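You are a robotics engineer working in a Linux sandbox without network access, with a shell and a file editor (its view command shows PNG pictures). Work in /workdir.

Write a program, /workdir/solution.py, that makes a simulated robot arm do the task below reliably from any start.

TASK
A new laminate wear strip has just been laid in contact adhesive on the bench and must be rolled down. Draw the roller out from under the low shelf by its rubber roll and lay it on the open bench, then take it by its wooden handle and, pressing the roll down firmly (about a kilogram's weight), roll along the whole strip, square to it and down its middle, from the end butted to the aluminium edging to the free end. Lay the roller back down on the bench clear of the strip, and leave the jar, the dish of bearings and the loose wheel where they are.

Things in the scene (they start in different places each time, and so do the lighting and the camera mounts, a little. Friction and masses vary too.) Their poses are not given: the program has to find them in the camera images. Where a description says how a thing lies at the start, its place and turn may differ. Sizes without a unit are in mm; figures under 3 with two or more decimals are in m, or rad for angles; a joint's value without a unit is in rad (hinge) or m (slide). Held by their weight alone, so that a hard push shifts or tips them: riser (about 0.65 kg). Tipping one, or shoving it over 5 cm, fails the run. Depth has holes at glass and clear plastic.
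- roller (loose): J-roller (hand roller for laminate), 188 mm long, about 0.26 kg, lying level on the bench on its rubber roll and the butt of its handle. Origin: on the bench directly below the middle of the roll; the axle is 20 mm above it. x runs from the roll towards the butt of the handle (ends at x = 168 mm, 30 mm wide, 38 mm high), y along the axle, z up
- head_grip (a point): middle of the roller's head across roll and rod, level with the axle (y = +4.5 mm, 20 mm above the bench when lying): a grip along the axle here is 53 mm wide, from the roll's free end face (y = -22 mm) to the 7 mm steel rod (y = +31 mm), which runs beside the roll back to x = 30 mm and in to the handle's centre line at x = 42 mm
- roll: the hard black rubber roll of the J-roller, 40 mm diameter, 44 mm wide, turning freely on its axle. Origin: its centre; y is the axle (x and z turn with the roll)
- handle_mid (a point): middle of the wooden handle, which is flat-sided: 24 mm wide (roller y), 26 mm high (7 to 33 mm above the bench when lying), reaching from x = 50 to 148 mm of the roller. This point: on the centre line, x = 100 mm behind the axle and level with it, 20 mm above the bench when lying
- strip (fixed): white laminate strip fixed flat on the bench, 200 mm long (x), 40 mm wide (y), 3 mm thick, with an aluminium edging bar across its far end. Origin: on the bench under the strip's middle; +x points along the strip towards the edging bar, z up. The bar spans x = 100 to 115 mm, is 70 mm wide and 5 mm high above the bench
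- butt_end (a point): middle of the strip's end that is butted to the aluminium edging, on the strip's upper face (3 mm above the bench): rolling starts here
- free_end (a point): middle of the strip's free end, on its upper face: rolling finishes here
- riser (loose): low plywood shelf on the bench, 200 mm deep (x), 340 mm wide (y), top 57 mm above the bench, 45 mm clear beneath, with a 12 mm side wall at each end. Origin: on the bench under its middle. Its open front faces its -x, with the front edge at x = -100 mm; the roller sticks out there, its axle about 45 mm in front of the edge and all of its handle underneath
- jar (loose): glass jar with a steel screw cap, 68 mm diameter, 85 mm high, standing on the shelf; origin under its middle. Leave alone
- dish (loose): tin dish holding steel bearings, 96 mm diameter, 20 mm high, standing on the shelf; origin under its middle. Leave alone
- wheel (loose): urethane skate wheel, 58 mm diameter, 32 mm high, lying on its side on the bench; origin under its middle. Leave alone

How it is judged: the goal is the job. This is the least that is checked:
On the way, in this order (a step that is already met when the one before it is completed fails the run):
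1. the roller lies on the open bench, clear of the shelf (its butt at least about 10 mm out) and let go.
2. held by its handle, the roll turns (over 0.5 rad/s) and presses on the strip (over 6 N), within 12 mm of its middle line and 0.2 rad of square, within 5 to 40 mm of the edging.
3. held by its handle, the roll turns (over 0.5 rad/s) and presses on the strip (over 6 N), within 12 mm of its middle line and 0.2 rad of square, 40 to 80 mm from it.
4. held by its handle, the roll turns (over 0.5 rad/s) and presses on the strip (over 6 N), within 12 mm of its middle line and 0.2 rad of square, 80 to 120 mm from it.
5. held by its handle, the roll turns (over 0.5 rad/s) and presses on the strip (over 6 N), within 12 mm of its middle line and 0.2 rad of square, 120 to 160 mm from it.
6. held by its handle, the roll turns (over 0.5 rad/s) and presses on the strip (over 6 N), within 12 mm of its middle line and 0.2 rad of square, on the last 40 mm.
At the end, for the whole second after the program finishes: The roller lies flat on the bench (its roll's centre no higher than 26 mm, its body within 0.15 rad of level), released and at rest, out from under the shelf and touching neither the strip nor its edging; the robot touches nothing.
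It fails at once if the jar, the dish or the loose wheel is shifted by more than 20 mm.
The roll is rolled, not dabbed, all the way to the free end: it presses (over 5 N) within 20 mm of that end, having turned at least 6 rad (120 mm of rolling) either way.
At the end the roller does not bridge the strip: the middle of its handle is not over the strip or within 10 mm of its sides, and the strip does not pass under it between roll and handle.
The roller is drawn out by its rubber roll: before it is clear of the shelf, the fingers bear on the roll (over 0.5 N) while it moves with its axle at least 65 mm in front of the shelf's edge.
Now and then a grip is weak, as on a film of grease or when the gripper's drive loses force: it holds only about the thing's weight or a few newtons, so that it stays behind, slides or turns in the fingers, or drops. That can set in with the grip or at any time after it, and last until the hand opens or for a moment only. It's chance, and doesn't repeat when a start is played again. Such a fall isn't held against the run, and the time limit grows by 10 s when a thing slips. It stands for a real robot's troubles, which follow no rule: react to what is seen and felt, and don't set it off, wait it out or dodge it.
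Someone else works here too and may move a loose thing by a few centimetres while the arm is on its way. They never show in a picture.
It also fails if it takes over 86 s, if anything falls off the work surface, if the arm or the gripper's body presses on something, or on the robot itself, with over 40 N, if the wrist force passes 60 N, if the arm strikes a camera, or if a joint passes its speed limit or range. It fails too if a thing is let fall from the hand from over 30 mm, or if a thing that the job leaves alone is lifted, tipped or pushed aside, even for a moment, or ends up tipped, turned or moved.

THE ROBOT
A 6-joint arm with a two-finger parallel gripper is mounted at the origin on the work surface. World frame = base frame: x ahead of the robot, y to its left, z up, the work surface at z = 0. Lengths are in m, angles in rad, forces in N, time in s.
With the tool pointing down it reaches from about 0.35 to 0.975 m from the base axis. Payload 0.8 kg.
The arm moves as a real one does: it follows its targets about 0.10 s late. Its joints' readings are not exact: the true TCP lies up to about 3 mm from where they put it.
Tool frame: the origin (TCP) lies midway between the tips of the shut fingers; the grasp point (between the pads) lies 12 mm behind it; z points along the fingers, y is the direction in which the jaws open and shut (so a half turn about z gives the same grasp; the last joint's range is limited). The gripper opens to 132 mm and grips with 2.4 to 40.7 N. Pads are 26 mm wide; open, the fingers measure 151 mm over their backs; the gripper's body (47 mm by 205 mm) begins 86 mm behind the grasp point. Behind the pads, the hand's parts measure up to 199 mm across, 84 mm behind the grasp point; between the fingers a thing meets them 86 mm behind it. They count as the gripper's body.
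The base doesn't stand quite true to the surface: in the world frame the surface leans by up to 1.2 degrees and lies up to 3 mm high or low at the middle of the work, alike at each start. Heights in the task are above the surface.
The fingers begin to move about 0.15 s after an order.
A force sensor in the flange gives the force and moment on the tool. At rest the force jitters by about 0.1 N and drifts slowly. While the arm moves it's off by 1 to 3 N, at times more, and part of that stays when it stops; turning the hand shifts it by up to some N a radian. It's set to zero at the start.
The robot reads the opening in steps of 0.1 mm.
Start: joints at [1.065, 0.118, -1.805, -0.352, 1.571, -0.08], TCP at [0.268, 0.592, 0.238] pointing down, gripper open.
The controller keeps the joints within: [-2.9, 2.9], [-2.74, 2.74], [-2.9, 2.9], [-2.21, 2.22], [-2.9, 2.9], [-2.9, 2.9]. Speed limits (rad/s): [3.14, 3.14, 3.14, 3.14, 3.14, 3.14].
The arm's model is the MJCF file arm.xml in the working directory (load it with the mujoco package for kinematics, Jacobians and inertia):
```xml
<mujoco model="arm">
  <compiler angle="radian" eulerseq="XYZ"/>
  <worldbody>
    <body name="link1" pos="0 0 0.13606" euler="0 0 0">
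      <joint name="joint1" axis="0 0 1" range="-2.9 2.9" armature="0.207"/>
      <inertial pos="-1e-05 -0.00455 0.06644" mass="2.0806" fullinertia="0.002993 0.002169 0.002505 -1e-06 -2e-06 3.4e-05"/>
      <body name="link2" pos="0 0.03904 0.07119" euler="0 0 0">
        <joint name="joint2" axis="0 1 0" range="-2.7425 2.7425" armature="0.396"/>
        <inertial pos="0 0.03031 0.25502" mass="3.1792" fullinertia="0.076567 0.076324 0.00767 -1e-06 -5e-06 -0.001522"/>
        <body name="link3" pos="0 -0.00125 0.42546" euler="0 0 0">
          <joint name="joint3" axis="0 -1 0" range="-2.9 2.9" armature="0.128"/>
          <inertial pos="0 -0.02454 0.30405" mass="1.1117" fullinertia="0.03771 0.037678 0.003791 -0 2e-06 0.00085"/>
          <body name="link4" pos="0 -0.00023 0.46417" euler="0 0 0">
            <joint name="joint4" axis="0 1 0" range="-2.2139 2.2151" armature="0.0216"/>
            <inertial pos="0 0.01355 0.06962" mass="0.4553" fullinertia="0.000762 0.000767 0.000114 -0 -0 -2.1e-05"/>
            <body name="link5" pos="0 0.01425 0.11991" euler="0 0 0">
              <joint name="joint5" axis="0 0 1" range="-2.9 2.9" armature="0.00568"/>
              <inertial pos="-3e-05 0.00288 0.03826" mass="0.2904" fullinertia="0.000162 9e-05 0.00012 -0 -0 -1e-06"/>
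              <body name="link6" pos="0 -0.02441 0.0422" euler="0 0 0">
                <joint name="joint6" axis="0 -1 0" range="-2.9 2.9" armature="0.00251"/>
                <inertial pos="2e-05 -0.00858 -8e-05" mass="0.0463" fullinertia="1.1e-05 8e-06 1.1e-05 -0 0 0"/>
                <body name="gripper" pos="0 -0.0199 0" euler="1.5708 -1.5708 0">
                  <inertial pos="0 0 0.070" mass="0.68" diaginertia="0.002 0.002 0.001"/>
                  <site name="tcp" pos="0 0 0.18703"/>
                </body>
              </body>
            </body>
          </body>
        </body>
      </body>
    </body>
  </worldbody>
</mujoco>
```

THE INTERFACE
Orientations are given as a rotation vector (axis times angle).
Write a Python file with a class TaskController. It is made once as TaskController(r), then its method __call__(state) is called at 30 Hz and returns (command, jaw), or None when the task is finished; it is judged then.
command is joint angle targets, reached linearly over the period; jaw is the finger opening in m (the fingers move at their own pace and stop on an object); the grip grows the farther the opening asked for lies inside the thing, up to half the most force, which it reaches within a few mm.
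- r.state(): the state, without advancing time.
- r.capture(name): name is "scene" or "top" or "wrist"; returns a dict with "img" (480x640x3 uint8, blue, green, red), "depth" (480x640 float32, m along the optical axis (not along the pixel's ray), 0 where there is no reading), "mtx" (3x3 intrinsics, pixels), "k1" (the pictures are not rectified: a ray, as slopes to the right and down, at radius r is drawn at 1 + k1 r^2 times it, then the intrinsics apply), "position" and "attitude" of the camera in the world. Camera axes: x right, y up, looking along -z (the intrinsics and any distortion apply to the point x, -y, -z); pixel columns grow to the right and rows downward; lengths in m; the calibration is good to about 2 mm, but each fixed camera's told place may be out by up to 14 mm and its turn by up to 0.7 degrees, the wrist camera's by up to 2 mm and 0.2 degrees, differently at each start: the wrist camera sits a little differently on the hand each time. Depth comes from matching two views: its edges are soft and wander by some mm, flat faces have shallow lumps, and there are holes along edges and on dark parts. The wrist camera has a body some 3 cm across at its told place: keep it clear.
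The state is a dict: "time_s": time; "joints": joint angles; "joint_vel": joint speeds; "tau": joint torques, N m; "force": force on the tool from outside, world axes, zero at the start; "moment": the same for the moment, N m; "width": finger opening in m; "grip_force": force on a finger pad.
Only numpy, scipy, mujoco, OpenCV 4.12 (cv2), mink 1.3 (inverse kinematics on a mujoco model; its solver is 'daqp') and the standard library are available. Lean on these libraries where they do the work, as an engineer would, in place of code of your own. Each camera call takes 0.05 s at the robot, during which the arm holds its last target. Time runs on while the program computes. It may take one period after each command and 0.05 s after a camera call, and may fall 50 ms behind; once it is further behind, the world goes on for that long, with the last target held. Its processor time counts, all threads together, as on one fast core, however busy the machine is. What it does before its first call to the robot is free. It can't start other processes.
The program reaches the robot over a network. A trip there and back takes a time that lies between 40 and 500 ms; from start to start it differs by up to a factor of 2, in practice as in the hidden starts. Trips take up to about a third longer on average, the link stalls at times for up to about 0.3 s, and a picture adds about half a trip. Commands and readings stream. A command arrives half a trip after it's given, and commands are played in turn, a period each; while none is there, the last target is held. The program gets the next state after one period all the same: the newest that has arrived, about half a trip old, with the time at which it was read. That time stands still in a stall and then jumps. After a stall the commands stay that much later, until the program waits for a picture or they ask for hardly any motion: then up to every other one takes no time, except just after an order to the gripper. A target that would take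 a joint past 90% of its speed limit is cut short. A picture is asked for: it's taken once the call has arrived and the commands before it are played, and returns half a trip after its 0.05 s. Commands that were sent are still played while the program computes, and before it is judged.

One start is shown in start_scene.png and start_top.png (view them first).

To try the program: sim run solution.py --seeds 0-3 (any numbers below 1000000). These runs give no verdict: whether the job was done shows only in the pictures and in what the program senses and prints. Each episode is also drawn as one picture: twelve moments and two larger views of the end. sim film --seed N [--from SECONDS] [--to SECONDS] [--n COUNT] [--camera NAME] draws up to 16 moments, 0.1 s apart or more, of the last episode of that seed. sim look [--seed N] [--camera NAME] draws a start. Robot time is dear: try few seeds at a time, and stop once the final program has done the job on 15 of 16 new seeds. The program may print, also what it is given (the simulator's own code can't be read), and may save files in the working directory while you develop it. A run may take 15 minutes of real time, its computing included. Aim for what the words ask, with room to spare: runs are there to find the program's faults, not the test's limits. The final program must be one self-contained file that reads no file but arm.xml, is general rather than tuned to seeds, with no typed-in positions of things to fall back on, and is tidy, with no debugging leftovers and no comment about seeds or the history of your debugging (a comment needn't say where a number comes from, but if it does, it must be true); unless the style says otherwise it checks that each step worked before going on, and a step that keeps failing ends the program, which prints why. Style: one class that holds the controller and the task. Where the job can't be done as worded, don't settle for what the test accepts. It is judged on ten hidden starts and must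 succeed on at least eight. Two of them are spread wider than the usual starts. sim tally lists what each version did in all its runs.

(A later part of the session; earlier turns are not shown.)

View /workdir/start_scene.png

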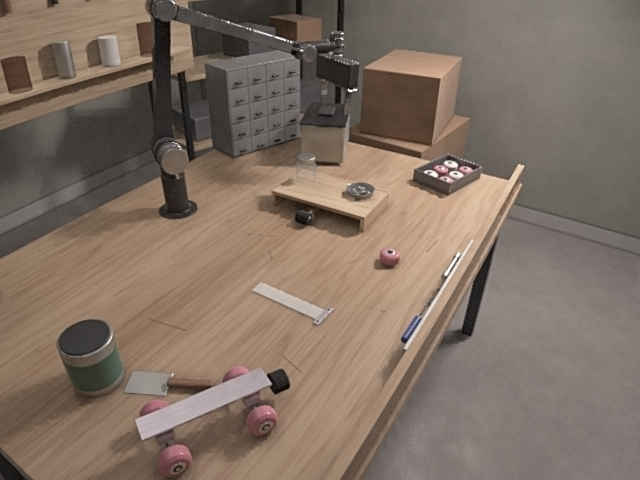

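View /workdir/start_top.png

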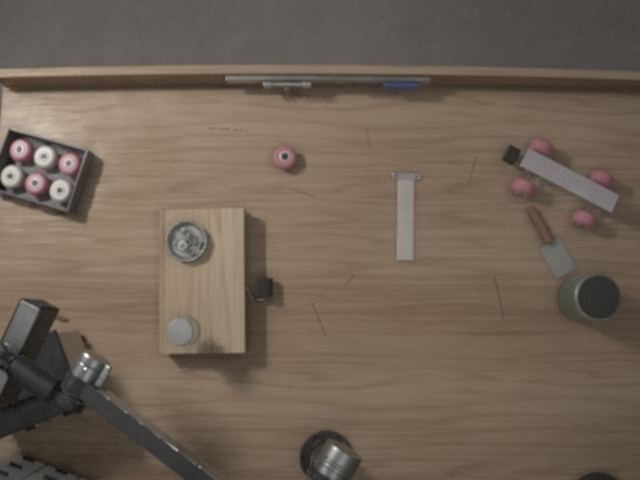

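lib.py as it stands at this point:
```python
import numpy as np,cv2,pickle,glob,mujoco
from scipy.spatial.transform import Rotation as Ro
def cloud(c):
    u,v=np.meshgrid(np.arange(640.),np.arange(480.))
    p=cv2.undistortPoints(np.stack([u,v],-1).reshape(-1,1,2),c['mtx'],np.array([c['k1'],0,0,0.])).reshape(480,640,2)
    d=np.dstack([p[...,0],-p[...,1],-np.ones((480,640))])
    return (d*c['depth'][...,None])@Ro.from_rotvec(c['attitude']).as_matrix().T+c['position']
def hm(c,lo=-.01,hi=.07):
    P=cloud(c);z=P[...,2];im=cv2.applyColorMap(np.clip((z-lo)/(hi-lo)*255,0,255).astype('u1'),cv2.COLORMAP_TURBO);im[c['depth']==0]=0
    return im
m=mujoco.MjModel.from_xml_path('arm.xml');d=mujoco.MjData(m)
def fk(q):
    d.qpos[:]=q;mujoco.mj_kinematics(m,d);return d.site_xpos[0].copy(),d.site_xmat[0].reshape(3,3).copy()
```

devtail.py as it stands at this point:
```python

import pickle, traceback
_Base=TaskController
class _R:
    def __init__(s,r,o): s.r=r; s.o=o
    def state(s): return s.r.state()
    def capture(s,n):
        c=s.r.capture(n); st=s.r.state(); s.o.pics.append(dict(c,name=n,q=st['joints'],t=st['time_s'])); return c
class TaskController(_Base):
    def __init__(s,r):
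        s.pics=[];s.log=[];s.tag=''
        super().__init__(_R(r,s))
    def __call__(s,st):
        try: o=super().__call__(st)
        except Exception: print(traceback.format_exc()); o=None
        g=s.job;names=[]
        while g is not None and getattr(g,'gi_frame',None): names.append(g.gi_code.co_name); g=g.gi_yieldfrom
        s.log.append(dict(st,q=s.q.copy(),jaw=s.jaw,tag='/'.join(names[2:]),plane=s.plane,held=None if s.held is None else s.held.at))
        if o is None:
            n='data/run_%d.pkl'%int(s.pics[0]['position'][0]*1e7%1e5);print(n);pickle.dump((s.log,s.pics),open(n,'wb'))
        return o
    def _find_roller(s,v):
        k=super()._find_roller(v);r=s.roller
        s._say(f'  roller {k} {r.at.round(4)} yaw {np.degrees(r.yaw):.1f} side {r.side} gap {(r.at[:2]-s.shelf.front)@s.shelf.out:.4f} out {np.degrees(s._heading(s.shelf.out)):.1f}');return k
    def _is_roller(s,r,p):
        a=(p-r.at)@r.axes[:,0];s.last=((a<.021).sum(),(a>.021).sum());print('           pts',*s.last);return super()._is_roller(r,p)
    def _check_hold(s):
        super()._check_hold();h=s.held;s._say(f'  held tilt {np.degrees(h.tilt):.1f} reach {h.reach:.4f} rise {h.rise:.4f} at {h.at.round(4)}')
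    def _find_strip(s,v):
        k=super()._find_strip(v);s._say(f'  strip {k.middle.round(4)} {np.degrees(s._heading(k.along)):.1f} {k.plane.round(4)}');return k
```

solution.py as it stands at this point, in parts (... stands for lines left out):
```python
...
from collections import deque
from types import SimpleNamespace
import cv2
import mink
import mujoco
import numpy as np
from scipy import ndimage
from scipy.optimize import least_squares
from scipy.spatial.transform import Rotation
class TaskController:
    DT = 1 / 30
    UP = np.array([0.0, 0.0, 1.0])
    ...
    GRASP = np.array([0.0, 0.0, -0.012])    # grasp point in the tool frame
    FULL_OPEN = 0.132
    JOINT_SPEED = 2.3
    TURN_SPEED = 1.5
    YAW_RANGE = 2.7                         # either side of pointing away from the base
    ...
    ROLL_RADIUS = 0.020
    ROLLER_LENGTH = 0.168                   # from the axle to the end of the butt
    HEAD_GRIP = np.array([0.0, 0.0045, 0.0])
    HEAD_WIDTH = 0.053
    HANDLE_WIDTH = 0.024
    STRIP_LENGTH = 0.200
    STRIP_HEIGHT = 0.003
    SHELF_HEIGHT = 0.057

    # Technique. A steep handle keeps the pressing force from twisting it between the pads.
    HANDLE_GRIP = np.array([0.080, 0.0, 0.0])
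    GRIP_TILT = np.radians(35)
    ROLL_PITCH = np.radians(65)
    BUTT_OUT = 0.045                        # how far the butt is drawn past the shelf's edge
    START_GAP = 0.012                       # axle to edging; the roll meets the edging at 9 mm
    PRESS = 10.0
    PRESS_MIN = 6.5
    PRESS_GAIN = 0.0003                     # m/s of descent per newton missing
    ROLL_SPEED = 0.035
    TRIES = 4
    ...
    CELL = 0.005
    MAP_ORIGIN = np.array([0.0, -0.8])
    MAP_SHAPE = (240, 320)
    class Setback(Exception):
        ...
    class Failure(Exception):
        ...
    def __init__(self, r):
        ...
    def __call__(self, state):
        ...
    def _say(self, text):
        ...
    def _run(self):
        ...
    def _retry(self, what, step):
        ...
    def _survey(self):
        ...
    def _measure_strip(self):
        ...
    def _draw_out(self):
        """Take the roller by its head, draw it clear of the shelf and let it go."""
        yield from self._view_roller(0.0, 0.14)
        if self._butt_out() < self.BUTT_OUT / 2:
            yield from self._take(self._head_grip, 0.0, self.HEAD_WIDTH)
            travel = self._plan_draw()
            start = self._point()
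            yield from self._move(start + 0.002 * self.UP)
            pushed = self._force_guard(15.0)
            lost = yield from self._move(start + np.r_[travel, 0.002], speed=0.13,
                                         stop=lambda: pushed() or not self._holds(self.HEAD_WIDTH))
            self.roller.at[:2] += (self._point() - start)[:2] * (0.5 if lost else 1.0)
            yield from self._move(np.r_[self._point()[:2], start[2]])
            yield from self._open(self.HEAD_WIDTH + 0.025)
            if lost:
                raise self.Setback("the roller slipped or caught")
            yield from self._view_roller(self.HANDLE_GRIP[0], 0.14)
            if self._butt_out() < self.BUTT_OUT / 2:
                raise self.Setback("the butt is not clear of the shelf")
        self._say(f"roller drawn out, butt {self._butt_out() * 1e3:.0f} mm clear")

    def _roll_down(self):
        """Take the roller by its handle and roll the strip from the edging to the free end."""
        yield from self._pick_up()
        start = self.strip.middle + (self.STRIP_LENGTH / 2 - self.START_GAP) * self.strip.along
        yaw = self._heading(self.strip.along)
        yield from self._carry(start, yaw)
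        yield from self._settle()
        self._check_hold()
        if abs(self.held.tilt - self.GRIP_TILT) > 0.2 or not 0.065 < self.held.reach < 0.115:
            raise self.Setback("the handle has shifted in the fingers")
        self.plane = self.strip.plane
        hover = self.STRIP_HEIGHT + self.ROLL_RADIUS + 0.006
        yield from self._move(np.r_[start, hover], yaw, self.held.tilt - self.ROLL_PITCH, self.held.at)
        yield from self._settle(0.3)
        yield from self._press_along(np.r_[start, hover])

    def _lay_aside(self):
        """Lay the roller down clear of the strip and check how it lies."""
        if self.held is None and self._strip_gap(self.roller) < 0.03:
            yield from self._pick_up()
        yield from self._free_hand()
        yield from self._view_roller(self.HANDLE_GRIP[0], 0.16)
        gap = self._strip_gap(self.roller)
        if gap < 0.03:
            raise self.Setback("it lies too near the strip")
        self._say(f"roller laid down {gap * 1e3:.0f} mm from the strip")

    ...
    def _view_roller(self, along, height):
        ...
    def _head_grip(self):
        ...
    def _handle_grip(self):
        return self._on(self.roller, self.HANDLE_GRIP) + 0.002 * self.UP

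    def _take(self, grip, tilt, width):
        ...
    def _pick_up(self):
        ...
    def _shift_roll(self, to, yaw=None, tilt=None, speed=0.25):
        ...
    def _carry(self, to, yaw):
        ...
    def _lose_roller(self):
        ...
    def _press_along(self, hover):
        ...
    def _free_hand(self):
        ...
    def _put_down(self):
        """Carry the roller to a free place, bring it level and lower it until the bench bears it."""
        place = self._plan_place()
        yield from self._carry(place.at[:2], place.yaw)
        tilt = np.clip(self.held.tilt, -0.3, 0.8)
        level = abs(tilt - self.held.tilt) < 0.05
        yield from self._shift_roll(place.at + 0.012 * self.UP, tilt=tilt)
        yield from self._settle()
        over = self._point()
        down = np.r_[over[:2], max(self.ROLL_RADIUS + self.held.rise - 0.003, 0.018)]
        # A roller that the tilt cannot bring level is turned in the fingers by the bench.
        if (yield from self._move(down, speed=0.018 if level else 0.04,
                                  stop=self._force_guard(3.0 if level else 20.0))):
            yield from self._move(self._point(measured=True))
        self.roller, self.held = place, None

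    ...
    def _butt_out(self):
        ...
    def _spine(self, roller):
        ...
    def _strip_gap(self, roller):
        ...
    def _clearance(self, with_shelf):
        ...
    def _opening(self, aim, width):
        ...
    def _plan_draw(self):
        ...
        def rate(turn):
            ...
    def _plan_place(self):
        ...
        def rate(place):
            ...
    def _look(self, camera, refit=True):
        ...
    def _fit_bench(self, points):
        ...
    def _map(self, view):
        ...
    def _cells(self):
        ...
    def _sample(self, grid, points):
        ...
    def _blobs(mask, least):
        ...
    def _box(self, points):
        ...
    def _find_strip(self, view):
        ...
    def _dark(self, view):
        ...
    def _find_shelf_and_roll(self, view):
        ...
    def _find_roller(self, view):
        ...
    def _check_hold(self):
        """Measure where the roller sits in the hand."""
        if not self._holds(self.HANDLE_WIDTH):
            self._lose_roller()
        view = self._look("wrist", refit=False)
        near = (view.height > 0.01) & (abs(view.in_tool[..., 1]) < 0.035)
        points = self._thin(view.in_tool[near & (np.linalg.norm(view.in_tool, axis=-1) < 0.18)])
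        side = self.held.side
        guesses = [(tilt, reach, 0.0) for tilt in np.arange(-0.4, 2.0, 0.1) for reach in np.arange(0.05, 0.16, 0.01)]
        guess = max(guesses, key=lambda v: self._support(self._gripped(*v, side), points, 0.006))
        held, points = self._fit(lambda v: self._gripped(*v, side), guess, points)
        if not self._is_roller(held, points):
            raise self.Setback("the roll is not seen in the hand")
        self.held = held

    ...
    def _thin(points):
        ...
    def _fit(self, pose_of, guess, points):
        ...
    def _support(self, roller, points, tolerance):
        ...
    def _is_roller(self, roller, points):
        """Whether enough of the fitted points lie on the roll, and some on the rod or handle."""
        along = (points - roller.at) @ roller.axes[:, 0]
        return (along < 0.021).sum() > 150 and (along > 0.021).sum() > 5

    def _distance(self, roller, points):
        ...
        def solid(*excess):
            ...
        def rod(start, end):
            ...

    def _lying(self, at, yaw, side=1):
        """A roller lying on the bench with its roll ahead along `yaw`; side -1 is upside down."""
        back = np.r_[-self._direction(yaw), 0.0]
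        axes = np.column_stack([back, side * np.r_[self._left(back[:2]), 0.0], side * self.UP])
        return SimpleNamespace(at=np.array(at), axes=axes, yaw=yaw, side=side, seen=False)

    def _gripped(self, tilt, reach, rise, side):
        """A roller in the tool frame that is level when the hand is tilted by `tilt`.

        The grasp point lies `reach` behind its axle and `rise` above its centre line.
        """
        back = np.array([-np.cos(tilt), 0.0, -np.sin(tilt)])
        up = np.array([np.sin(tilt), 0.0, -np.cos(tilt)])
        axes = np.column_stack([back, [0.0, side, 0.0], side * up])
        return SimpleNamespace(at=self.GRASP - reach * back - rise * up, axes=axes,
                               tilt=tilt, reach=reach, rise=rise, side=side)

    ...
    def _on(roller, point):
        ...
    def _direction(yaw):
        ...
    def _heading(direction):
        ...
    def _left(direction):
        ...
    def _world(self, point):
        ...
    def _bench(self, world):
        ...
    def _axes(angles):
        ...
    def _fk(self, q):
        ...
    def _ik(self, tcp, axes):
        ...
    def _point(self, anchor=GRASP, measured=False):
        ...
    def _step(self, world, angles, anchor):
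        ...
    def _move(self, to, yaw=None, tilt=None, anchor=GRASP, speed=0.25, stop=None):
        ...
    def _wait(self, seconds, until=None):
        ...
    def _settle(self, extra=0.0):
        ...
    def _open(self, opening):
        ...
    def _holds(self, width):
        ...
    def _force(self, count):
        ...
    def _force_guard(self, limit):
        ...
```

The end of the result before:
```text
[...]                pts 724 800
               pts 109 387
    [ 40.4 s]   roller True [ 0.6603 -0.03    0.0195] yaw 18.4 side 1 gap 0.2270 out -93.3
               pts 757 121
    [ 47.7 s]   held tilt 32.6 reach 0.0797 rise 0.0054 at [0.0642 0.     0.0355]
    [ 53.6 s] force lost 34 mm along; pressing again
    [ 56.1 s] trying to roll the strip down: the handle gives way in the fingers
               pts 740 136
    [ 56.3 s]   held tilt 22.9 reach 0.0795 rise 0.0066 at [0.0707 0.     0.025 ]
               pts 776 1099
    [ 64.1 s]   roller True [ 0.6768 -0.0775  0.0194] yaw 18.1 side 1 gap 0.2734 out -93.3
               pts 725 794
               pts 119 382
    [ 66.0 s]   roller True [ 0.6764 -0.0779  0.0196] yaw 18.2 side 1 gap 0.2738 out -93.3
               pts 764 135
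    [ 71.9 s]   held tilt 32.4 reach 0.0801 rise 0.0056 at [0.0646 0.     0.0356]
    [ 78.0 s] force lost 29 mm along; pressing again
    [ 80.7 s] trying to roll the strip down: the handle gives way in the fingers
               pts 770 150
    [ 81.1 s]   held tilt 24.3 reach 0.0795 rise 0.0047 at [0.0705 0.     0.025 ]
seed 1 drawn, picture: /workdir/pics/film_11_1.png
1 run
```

```bash
cd /workdir; sim film --seed 1 --from 15 --to 31 --n 16; sim film --seed 1 --from 22 --to 31 --n 6 --camera wrist
```

```text
picture: /workdir/pics/part_0_1.png
picture: /workdir/pics/part_1_1.png
```

View /workdir/pics/part_0_1.png

View /workdir/pics/part_1_1.png

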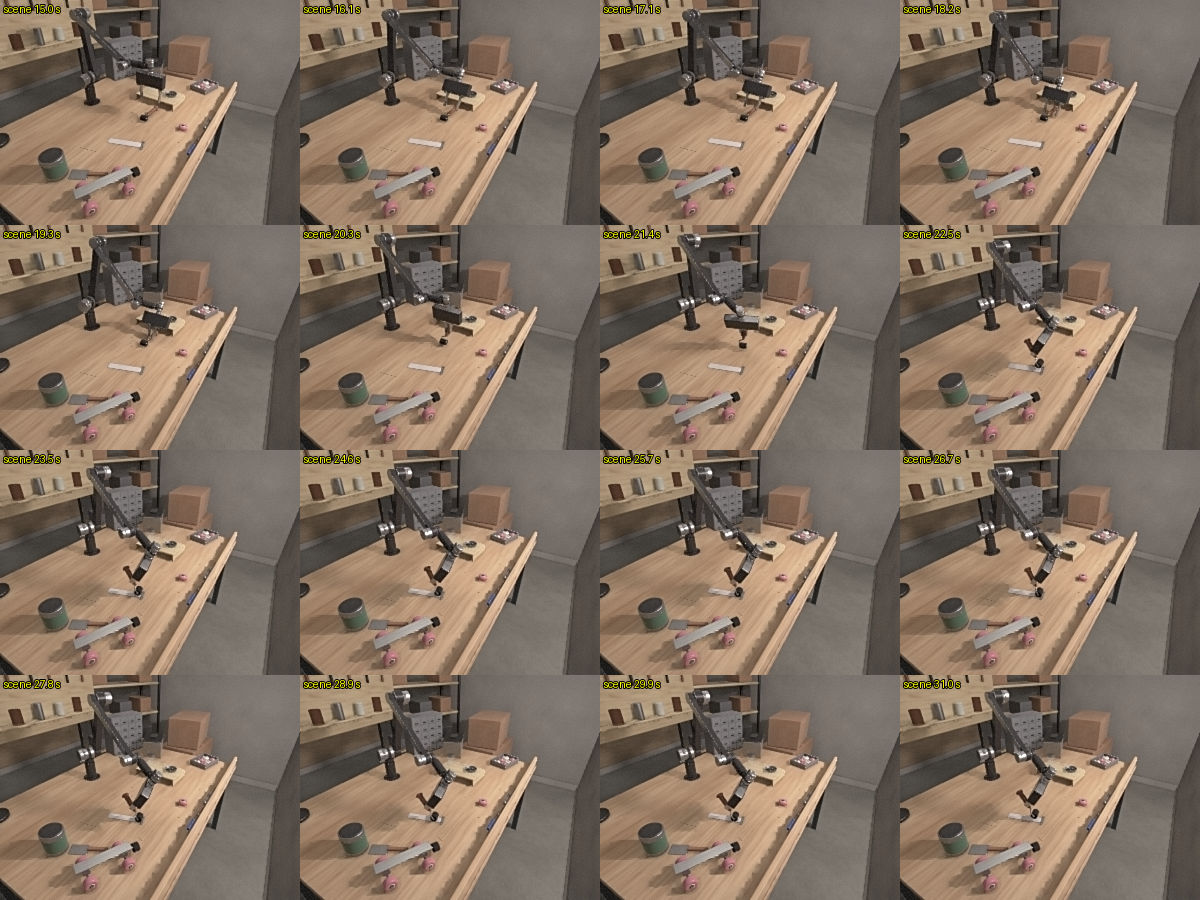

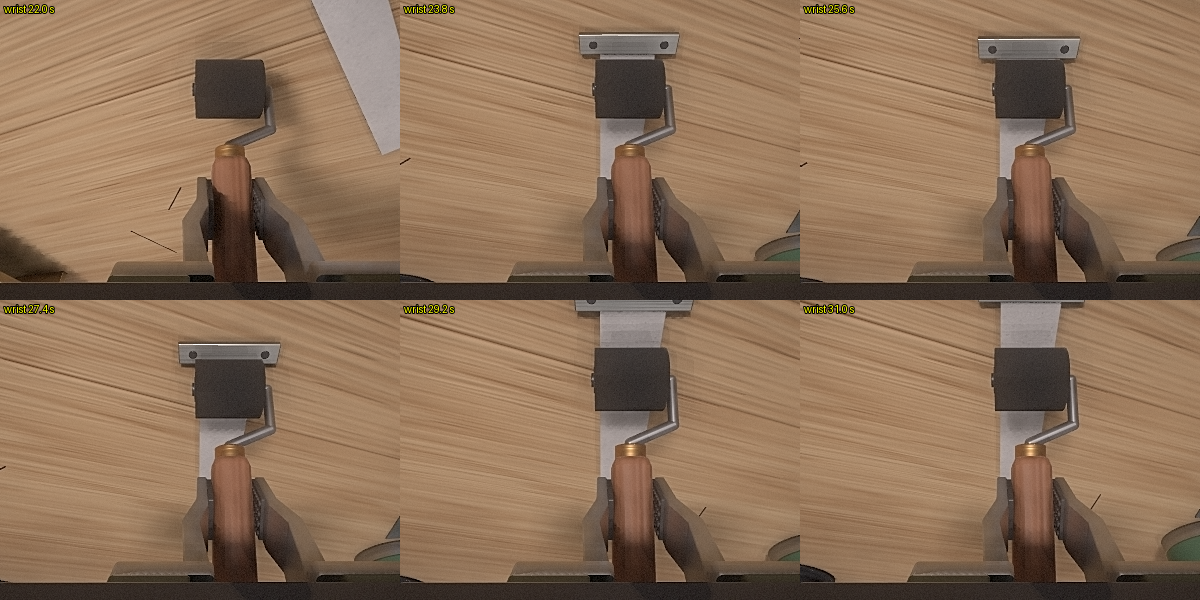

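```bash
cd /workdir; python - <<'E'
s=open('solution.py').read()
def rep(a,b):
    global s
    assert a in s,a
    s=s.replace(a,b)
rep("""    HANDLE_GRIP = np.array([0.080, 0.0, 0.0])
    GRIP_TILT = np.radians(35)
    ROLL_PITCH = np.radians(65)
""","""    GRIP_REACH = 0.076                      # axle to grip, along the handle
    GRIP_RISE = 0.002                       # grip above the handle's centre line
    GRIP_TILT = np.radians(40)
    ROLL_PITCH = np.radians(82)
""")
s=s.replace("self.HANDLE_GRIP[0]","self.GRIP_REACH")
rep("self._on(self.roller, self.HANDLE_GRIP) + 0.002 * self.UP","self._on(self.roller, [self.GRIP_REACH, 0.0, 0.0]) + self.GRIP_RISE * self.UP")
rep("self.GRIP_REACH, 0.002, self.roller.side","self.GRIP_REACH, self.roller.side")
rep("max(self.ROLL_RADIUS + self.held.rise - 0.003, 0.018)","self.ROLL_RADIUS + self.GRIP_RISE - 0.002")
rep("3.0 if level","6.0 if level")
rep("(tilt, reach, 0.0) for","(tilt, reach) for")
rep("tilt, reach, rise, side):","tilt, reach, side):")
rep('''by `tilt`.

        The grasp point lies `reach` behind its axle and `rise` above its centre line.
        """''','''by `tilt`, gripped `reach` behind its axle."""''')
rep("A roller in the tool frame that is level when the hand is tilted by","A roller in the tool frame, level at the hand's")
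rep("reach * back - rise * up","reach * back - self.GRIP_RISE * up")
rep("rise=rise, ","")
rep("0.065 < self.held.reach < 0.115","0.062 < self.held.reach < 0.110")
rep(".sum() > 150",".sum() > 250")
open('solution.py','w').write(s)
s=open('devtail.py').read()
rep(" rise {h.rise:.4f}","")
rep("        if o is None:\n","        if o is None or len(s.log)%2000==0:\n")
open('devtail.py','w').write(s)
E
cat > plot.py <<'E'
import sys
from lib import *
np.set_printoptions(precision=4,suppress=True,linewidth=200)
log,pics=pickle.load(open(sys.argv[1],'rb'))
t=np.array([s['time_s'] for s in log]);F=np.array([s['force'] for s in log])
last=None
for s in log:
    g=s['tag'].replace('/_step','')
    if g!=last and len(sys.argv)>2: print(round(s['time_s'],2),g);last=g
I=[i for i,s in enumerate(log) if 'press' in s['tag']]
if I:
  f0=F[I[0]-8:I[0]].mean(0);m0=np.mean([s['moment'] for s in log[I[0]-8:I[0]]],0)
  for i in I[::5]:
    s=log[i];a,Ra=fk(s['q']);b,Rb=fk(s['joints']);a=a+Ra@s['held'];b=b+Rb@s['held'];pl=s['plane']
    r=b-(fk(s['joints'])[0]-Rb[:,2]*.187)
    print(round(s['time_s'],2),b[:2],'zc %.2f zm %.2f'%((a[2]-pl@[*a[:2],1])*1e3,(b[2]-pl@[*b[:2],1])*1e3),(F[i-2:i+3].mean(0)-f0).round(1),(s['moment']-m0).round(2),np.cross(r,F[i-2:i+3].mean(0)-f0).round(2),round(s['width'],4),round(s['grip_force'],1))
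E
cat solution.py devtail.py > dev.py; sim run dev.py --seeds 1; python plot.py data/run_59935.pkl 1
```

```text
seed 1: ran (45.55 s, 0.97 s of it while the program computed)
  peaks (forces smoothed over 0.04 s; joint_speed as a share of its limit): {'wrist_N': 12.72, 'joint_speed': 0.7}
  printed:
    [  0.0 s]   strip [ 0.5143 -0.2462] 17.9 [-0.0076  0.0036 -0.0087]
    [  3.2 s]   strip [ 0.5279 -0.2653] 18.2 [-0.0039 -0.0054  0.0061]
               pts 714 166
    [  6.0 s]   roller True [0.5064 0.1623 0.0193] yaw 267.9 side 1 gap 0.0446 out -93.3
               pts 726 230
    [  7.4 s]   roller True [0.506  0.162  0.0194] yaw 267.9 side 1 gap 0.0439 out -93.3
               pts 741 1105
               pts 158 399
               pts 173 688
    [ 14.6 s]   roller True [ 0.5023 -0.0074  0.0193] yaw 268.7 side 1 gap 0.2132 out -93.3
    [ 14.6 s] roller drawn out, butt 45 mm clear
               pts 699 690
               pts 176 369
    [ 16.6 s]   roller True [ 0.5019 -0.0069  0.0196] yaw 268.9 side 1 gap 0.2128 out -93.3
               pts 741 110
    [ 23.4 s]   held tilt 40.4 reach 0.0766 at [0.057  0.     0.0392]
    [ 34.4 s] rolled to the free end at 12.3 N (9.3 to 15.4)
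               pts 741 104
    [ 35.4 s]   held tilt 40.7 reach 0.0768 at [0.0569 0.     0.0397]
               pts 755 1120
    [ 44.0 s]   roller True [ 0.575  -0.0845  0.0193] yaw 18.3 side 1 gap 0.2862 out -93.3
    [ 44.0 s] roller laid down 92 mm from the strip
    [ 44.0 s] done: the strip is rolled and the roller lies clear of it
    data/run_59935.pkl
seed 1 drawn, picture: /workdir/pics/film_12_1.png
1 run
0.0 _survey
0.0 _measure_strip/_move
2.92 _measure_strip/_settle/_wait
3.23 _draw_out/_view_roller/_move
5.51 _draw_out/_view_roller/_settle/_wait
6.04 _draw_out/_take/_move
6.92 _draw_out/_take/_settle/_wait
7.38 _draw_out/_take/_move
9.0 _draw_out/_take/_settle/_wait
9.1 _draw_out/_take/_wait
9.91 _draw_out/_move
12.31 _draw_out/_open/_wait
12.71 _draw_out/_view_roller/_move
14.07 _draw_out/_view_roller/_settle/_wait
14.6 _roll_down/_pick_up/_take/_move
16.02 _roll_down/_pick_up/_take/_settle/_wait
16.64 _roll_down/_pick_up/_take/_move
18.33 _roll_down/_pick_up/_take/_settle/_wait
18.47 _roll_down/_pick_up/_take/_wait
19.27 _roll_down/_pick_up/_shift_roll/_move
21.06 _roll_down/_carry/_shift_roll/_move
23.07 _roll_down/_settle/_wait
23.37 _roll_down/_move
23.75 _roll_down/_settle/_wait
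24.22 _roll_down/_press_along
34.02 _roll_down/_press_along/_wait
34.42 _roll_down/_press_along/_move
34.83 _lay_aside/_free_hand/_settle/_wait
35.35 _lay_aside/_free_hand/_put_down/_carry/_shift_roll/_move
37.2 _lay_aside/_free_hand/_put_down/_shift_roll/_move
38.73 _lay_aside/_free_hand/_put_down/_settle/_wait
39.42 _lay_aside/_free_hand/_put_down/_move
40.65 _lay_aside/_free_hand/_open/_wait
41.17 _lay_aside/_view_roller/_move
42.77 _lay_aside/_view_roller/_settle/_wait
43.97 
24.22 [ 0.6115 -0.2368] zc 28.84 zm 28.50 [-0.2 -0.1  0.6] [ 0.02 -0.   -0.01] [-0.04  0.11 -0.  ] 0.024 20.3
24.38 [ 0.6116 -0.2374] zc 28.03 zm 28.82 [-0.1 -0.3  0.1] [-0.01  0.02  0.02] [-0.06  0.03  0.02] 0.024 20.3
24.55 [ 0.6123 -0.2376] zc 27.19 zm 28.97 [ 0.4 -0.  -0.2] [-0.01  0.01  0.02] [ 0.   -0.11  0.02] 0.024 20.3
24.72 [ 0.6116 -0.237 ] zc 26.35 zm 27.30 [0.3 0.3 0. ] [ 0.01 -0.01 -0.  ] [ 0.05 -0.05 -0.02] 0.024 20.3
24.88 [ 0.6117 -0.2371] zc 25.52 zm 26.40 [ 0.2 -0.4  0.3] [ 0.   -0.02  0.  ] [-0.08 -0.01  0.04] 0.024 20.3
25.05 [ 0.6115 -0.2376] zc 24.69 zm 25.58 [ 0.6 -0.3  0.2] [-0.01 -0.01  0.  ] [-0.06 -0.09  0.05] 0.024 20.3
25.22 [ 0.6115 -0.2379] zc 23.87 zm 24.85 [0.4 0.  0.5] [-0.   -0.01 -0.  ] [-0.01 -0.04  0.01] 0.024 20.3
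25.38 [ 0.6114 -0.2379] zc 23.06 zm 24.01 [0.2 0.  0.5] [-0.   -0.    0.01] [-0.01  0.01  0.01] 0.024 20.3
25.55 [ 0.6114 -0.238 ] zc 22.24 zm 23.27 [0.2 0.  0.2] [-0.    0.01  0.01] [-0.   -0.03  0.01] 0.024 20.3
25.71 [ 0.6114 -0.2379] zc 21.42 zm 22.47 [ 0.5 -0.1  0.3] [ 0.   -0.01  0.01] [-0.02 -0.08  0.02] 0.024 20.3
25.88 [ 0.6114 -0.2379] zc 20.60 zm 21.61 [0.4 0.1 0.2] [0.01 0.   0.  ] [ 0.02 -0.06  0.  ] 0.024 20.3
26.05 [ 0.6114 -0.238 ] zc 19.77 zm 20.79 [ 0.5 -0.3  0.3] [-0.01 -0.    0.  ] [-0.08 -0.08  0.05] 0.024 20.3
26.22 [ 0.6115 -0.2379] zc 18.95 zm 20.44 [-0.   0.   1.1] [ 0.03  0.21 -0.03] [-0.03  0.11 -0.  ] 0.024 20.3
26.38 [ 0.6121 -0.2378] zc 18.40 zm 20.39 [-0.3  0.2  2.9] [ 0.08  0.43 -0.1 ] [-0.05  0.36 -0.03] 0.024 20.3
26.55 [ 0.6129 -0.2375] zc 18.06 zm 20.36 [-0.2  0.3  4.1] [ 0.04  0.61 -0.12] [-0.09  0.48 -0.04] 0.024 20.3
26.72 [ 0.6137 -0.2371] zc 17.79 zm 20.35 [-0.4 -0.1  5.9] [-0.08  0.77 -0.06] [-0.23  0.69 -0.01] 0.024 20.3
26.8 [ 0.6137 -0.2371] zc 17.67 zm 20.33 [-0.8 -0.3  7.5] [-0.11  0.92 -0.08] [-0.34  0.93  0.  ] 0.024 20.3
27.05 [ 0.6137 -0.2372] zc 17.59 zm 20.26 [-0.6  0.4  8.7] [-0.06  1.15 -0.16] [-0.23  1.02 -0.06] 0.024 20.3
27.22 [ 0.6138 -0.2372] zc 17.51 zm 20.28 [-0.7 -0.2  8.4] [-0.14  1.19 -0.11] [-0.35  1.   -0.  ] 0.024 20.3
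27.38 [ 0.6138 -0.2372] zc 17.43 zm 20.27 [-0.6  0.1  8.4] [-0.13  1.18 -0.13] [-0.29  0.99 -0.03] 0.024 20.3
27.55 [ 0.6138 -0.2372] zc 17.35 zm 20.27 [-0.7  0.   8.5] [-0.12  1.21 -0.13] [-0.3   1.02 -0.03] 0.024 20.3
27.72 [ 0.6138 -0.2372] zc 17.27 zm 20.27 [-0.8  0.1  8.4] [-0.12  1.23 -0.15] [-0.28  1.03 -0.04] 0.024 20.3
27.88 [ 0.6138 -0.2372] zc 17.19 zm 20.27 [-0.9  0.2  8.5] [-0.11  1.23 -0.15] [-0.27  1.04 -0.05] 0.024 20.3
28.04 [ 0.6138 -0.2372] zc 17.11 zm 20.27 [-0.9  0.2  8.6] [-0.11  1.25 -0.14] [-0.28  1.08 -0.05] 0.024 20.3
28.22 [ 0.6138 -0.2372] zc 17.04 zm 20.27 [-0.9  0.2  8.6] [-0.1   1.25 -0.15] [-0.28  1.06 -0.05] 0.024 20.3
28.35 [ 0.6138 -0.2372] zc 16.97 zm 20.27 [-0.7  0.   8.8] [-0.1   1.26 -0.15] [-0.31  1.05 -0.03] 0.024 20.3
28.54 [ 0.6138 -0.2372] zc 16.92 zm 20.25 [-1.   0.   9.6] [-0.09  1.41 -0.18] [-0.35  1.19 -0.04] 0.024 20.3
28.71 [ 0.6138 -0.2372] zc 16.90 zm 20.21 [-1.   0.7 11.5] [-0.08  1.6  -0.22] [-0.27  1.39 -0.11] 0.024 20.3
28.88 [ 0.6134 -0.2376] zc 17.06 zm 20.08 [ 0.1  1.9 15.4] [-0.    1.83 -0.31] [-0.16  1.52 -0.19] 0.0238 20.3
29.05 [ 0.6086 -0.2392] zc 17.32 zm 20.09 [ 1.   2.2 15.3] [-0.    1.78 -0.28] [-0.11  1.33 -0.19] 0.0238 20.3
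29.22 [ 0.6029 -0.2411] zc 17.58 zm 20.12 [ 0.3  2.2 14.9] [-0.01  1.74 -0.29] [-0.09  1.45 -0.22] 0.0238 20.3
29.38 [ 0.5972 -0.2431] zc 17.82 zm 20.15 [ 0.2  1.8 14.8] [-0.02  1.7  -0.29] [-0.17  1.45 -0.18] 0.0238 20.3
29.55 [ 0.5915 -0.245 ] zc 18.06 zm 20.17 [ 0.8  1.9 14.6] [-0.02  1.66 -0.27] [-0.14  1.31 -0.16] 0.0238 20.3
29.72 [ 0.5858 -0.247 ] zc 18.27 zm 20.20 [ 0.4  1.8 14.2] [-0.03  1.65 -0.27] [-0.16  1.36 -0.16] 0.0238 20.3
29.88 [ 0.5803 -0.2488] zc 18.48 zm 20.22 [ 0.6  1.6 14. ] [-0.04  1.62 -0.24] [-0.19  1.28 -0.13] 0.0238 20.3
30.04 [ 0.5746 -0.2508] zc 18.68 zm 20.25 [ 0.6  1.7 14.2] [-0.05  1.61 -0.26] [-0.17  1.3  -0.15] 0.0238 20.3
30.22 [ 0.5686 -0.2528] zc 18.87 zm 20.28 [ 0.5  2.1 13.5] [-0.03  1.56 -0.22] [-0.07  1.28 -0.19] 0.0238 20.3
30.38 [ 0.5632 -0.2547] zc 19.04 zm 20.30 [ 1.1  1.8 13.4] [-0.05  1.53 -0.23] [-0.11  1.14 -0.15] 0.024 20.3
30.55 [ 0.5572 -0.2567] zc 19.21 zm 20.33 [ 0.9  1.6 13.1] [-0.06  1.51 -0.21] [-0.15  1.15 -0.13] 0.024 20.3
30.72 [ 0.5516 -0.2587] zc 19.36 zm 20.35 [ 0.3  1.8 13.1] [-0.05  1.49 -0.2 ] [-0.12  1.28 -0.17] 0.024 20.3
30.88 [ 0.5459 -0.2606] zc 19.51 zm 20.38 [ 0.8  0.9 12.8] [-0.07  1.46 -0.21] [-0.28  1.14 -0.07] 0.024 20.3
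31.05 [ 0.5402 -0.2625] zc 19.64 zm 20.40 [ 0.7  1.3 12.2] [-0.07  1.44 -0.19] [-0.18  1.1  -0.11] 0.024 20.3
31.21 [ 0.5348 -0.2644] zc 19.74 zm 20.42 [ 0.6  1.5 12.4] [-0.06  1.41 -0.2 ] [-0.15  1.14 -0.13] 0.024 20.3
31.38 [ 0.5289 -0.2664] zc 19.86 zm 20.45 [ 0.4  1.  12.5] [-0.07  1.38 -0.18] [-0.26  1.19 -0.08] 0.024 20.3
31.55 [ 0.5232 -0.2683] zc 19.98 zm 20.47 [ 0.4  1.1 12.1] [-0.08  1.37 -0.18] [-0.22  1.15 -0.1 ] 0.024 20.3
31.72 [ 0.5176 -0.2702] zc 20.08 zm 20.50 [ 0.4  1.1 11.7] [-0.08  1.35 -0.17] [-0.2   1.11 -0.1 ] 0.024 20.3
31.88 [ 0.5119 -0.2722] zc 20.16 zm 20.52 [ 0.4  1.3 11.6] [-0.09  1.33 -0.16] [-0.16  1.11 -0.12] 0.024 20.3
32.05 [ 0.5063 -0.2741] zc 20.24 zm 20.54 [ 0.6  1.  11.3] [-0.08  1.3  -0.14] [-0.21  1.03 -0.08] 0.024 20.3
32.22 [ 0.5006 -0.276 ] zc 20.29 zm 20.57 [ 0.5  0.7 11.4] [-0.1   1.29 -0.15] [-0.28  1.07 -0.05] 0.024 20.3
32.38 [ 0.495  -0.2779] zc 20.36 zm 20.59 [ 0.4  1.4 11.4] [-0.1   1.27 -0.14] [-0.14  1.09 -0.13] 0.024 20.3
32.54 [ 0.4897 -0.2797] zc 20.42 zm 20.61 [ 0.3  1.  11. ] [-0.1   1.26 -0.14] [-0.21  1.06 -0.09] 0.024 20.3
32.71 [ 0.484  -0.2817] zc 20.47 zm 20.64 [ 0.4  0.7 11.2] [-0.11  1.24 -0.14] [-0.26  1.06 -0.06] 0.024 20.3
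32.87 [ 0.4787 -0.2835] zc 20.52 zm 20.66 [ 1.   1.2 11.2] [-0.11  1.22 -0.12] [-0.18  0.95 -0.08] 0.024 20.3
33.03 [ 0.4731 -0.2854] zc 20.59 zm 20.68 [ 0.2  0.7 10.9] [-0.12  1.22 -0.12] [-0.27  1.07 -0.06] 0.024 20.3
33.22 [ 0.4669 -0.2875] zc 20.63 zm 20.71 [ 0.6  0.7 11. ] [-0.14  1.17 -0.1 ] [-0.25  1.01 -0.06] 0.024 20.3
33.38 [ 0.4612 -0.2894] zc 20.66 zm 20.73 [ 0.6  0.6 10.2] [-0.13  1.17 -0.12] [-0.25  0.93 -0.04] 0.024 20.3
33.55 [ 0.4556 -0.2913] zc 20.67 zm 20.76 [ 0.3  0.9 10.3] [-0.12  1.14 -0.1 ] [-0.19  1.01 -0.09] 0.024 20.3
33.72 [ 0.45   -0.2932] zc 20.68 zm 20.78 [ 1.   0.9 10.3] [-0.12  1.14 -0.09] [-0.19  0.86 -0.06] 0.024 20.3
33.88 [ 0.4446 -0.2951] zc 20.69 zm 20.80 [ 0.6  0.5 10.3] [-0.12  1.13 -0.11] [-0.28  0.94 -0.03] 0.024 20.3
34.05 [ 0.439 -0.297] zc 20.70 zm 20.82 [ 0.8  0.3 10. ] [-0.11  1.15 -0.1 ] [-0.31  0.88 -0.  ] 0.024 20.3
34.22 [ 0.4363 -0.2979] zc 20.70 zm 20.82 [ 0.5  0.8 10.2] [-0.1   1.19 -0.12] [-0.23  0.96 -0.06] 0.024 20.3
34.38 [ 0.4363 -0.2979] zc 20.70 zm 20.83 [ 0.5  0.6 10.4] [-0.11  1.19 -0.13] [-0.26  0.96 -0.05] 0.024 20.3
34.55 [ 0.4363 -0.2979] zc 25.96 zm 20.83 [ 0.5  0.7 10.4] [-0.1   1.18 -0.12] [-0.24  0.96 -0.05] 0.024 20.3
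34.71 [ 0.435  -0.2978] zc 34.95 zm 21.16 [ 1.  -1.6  3.6] [-0.47  0.23  0.13] [-0.46  0.17  0.2 ] 0.024 20.3
```

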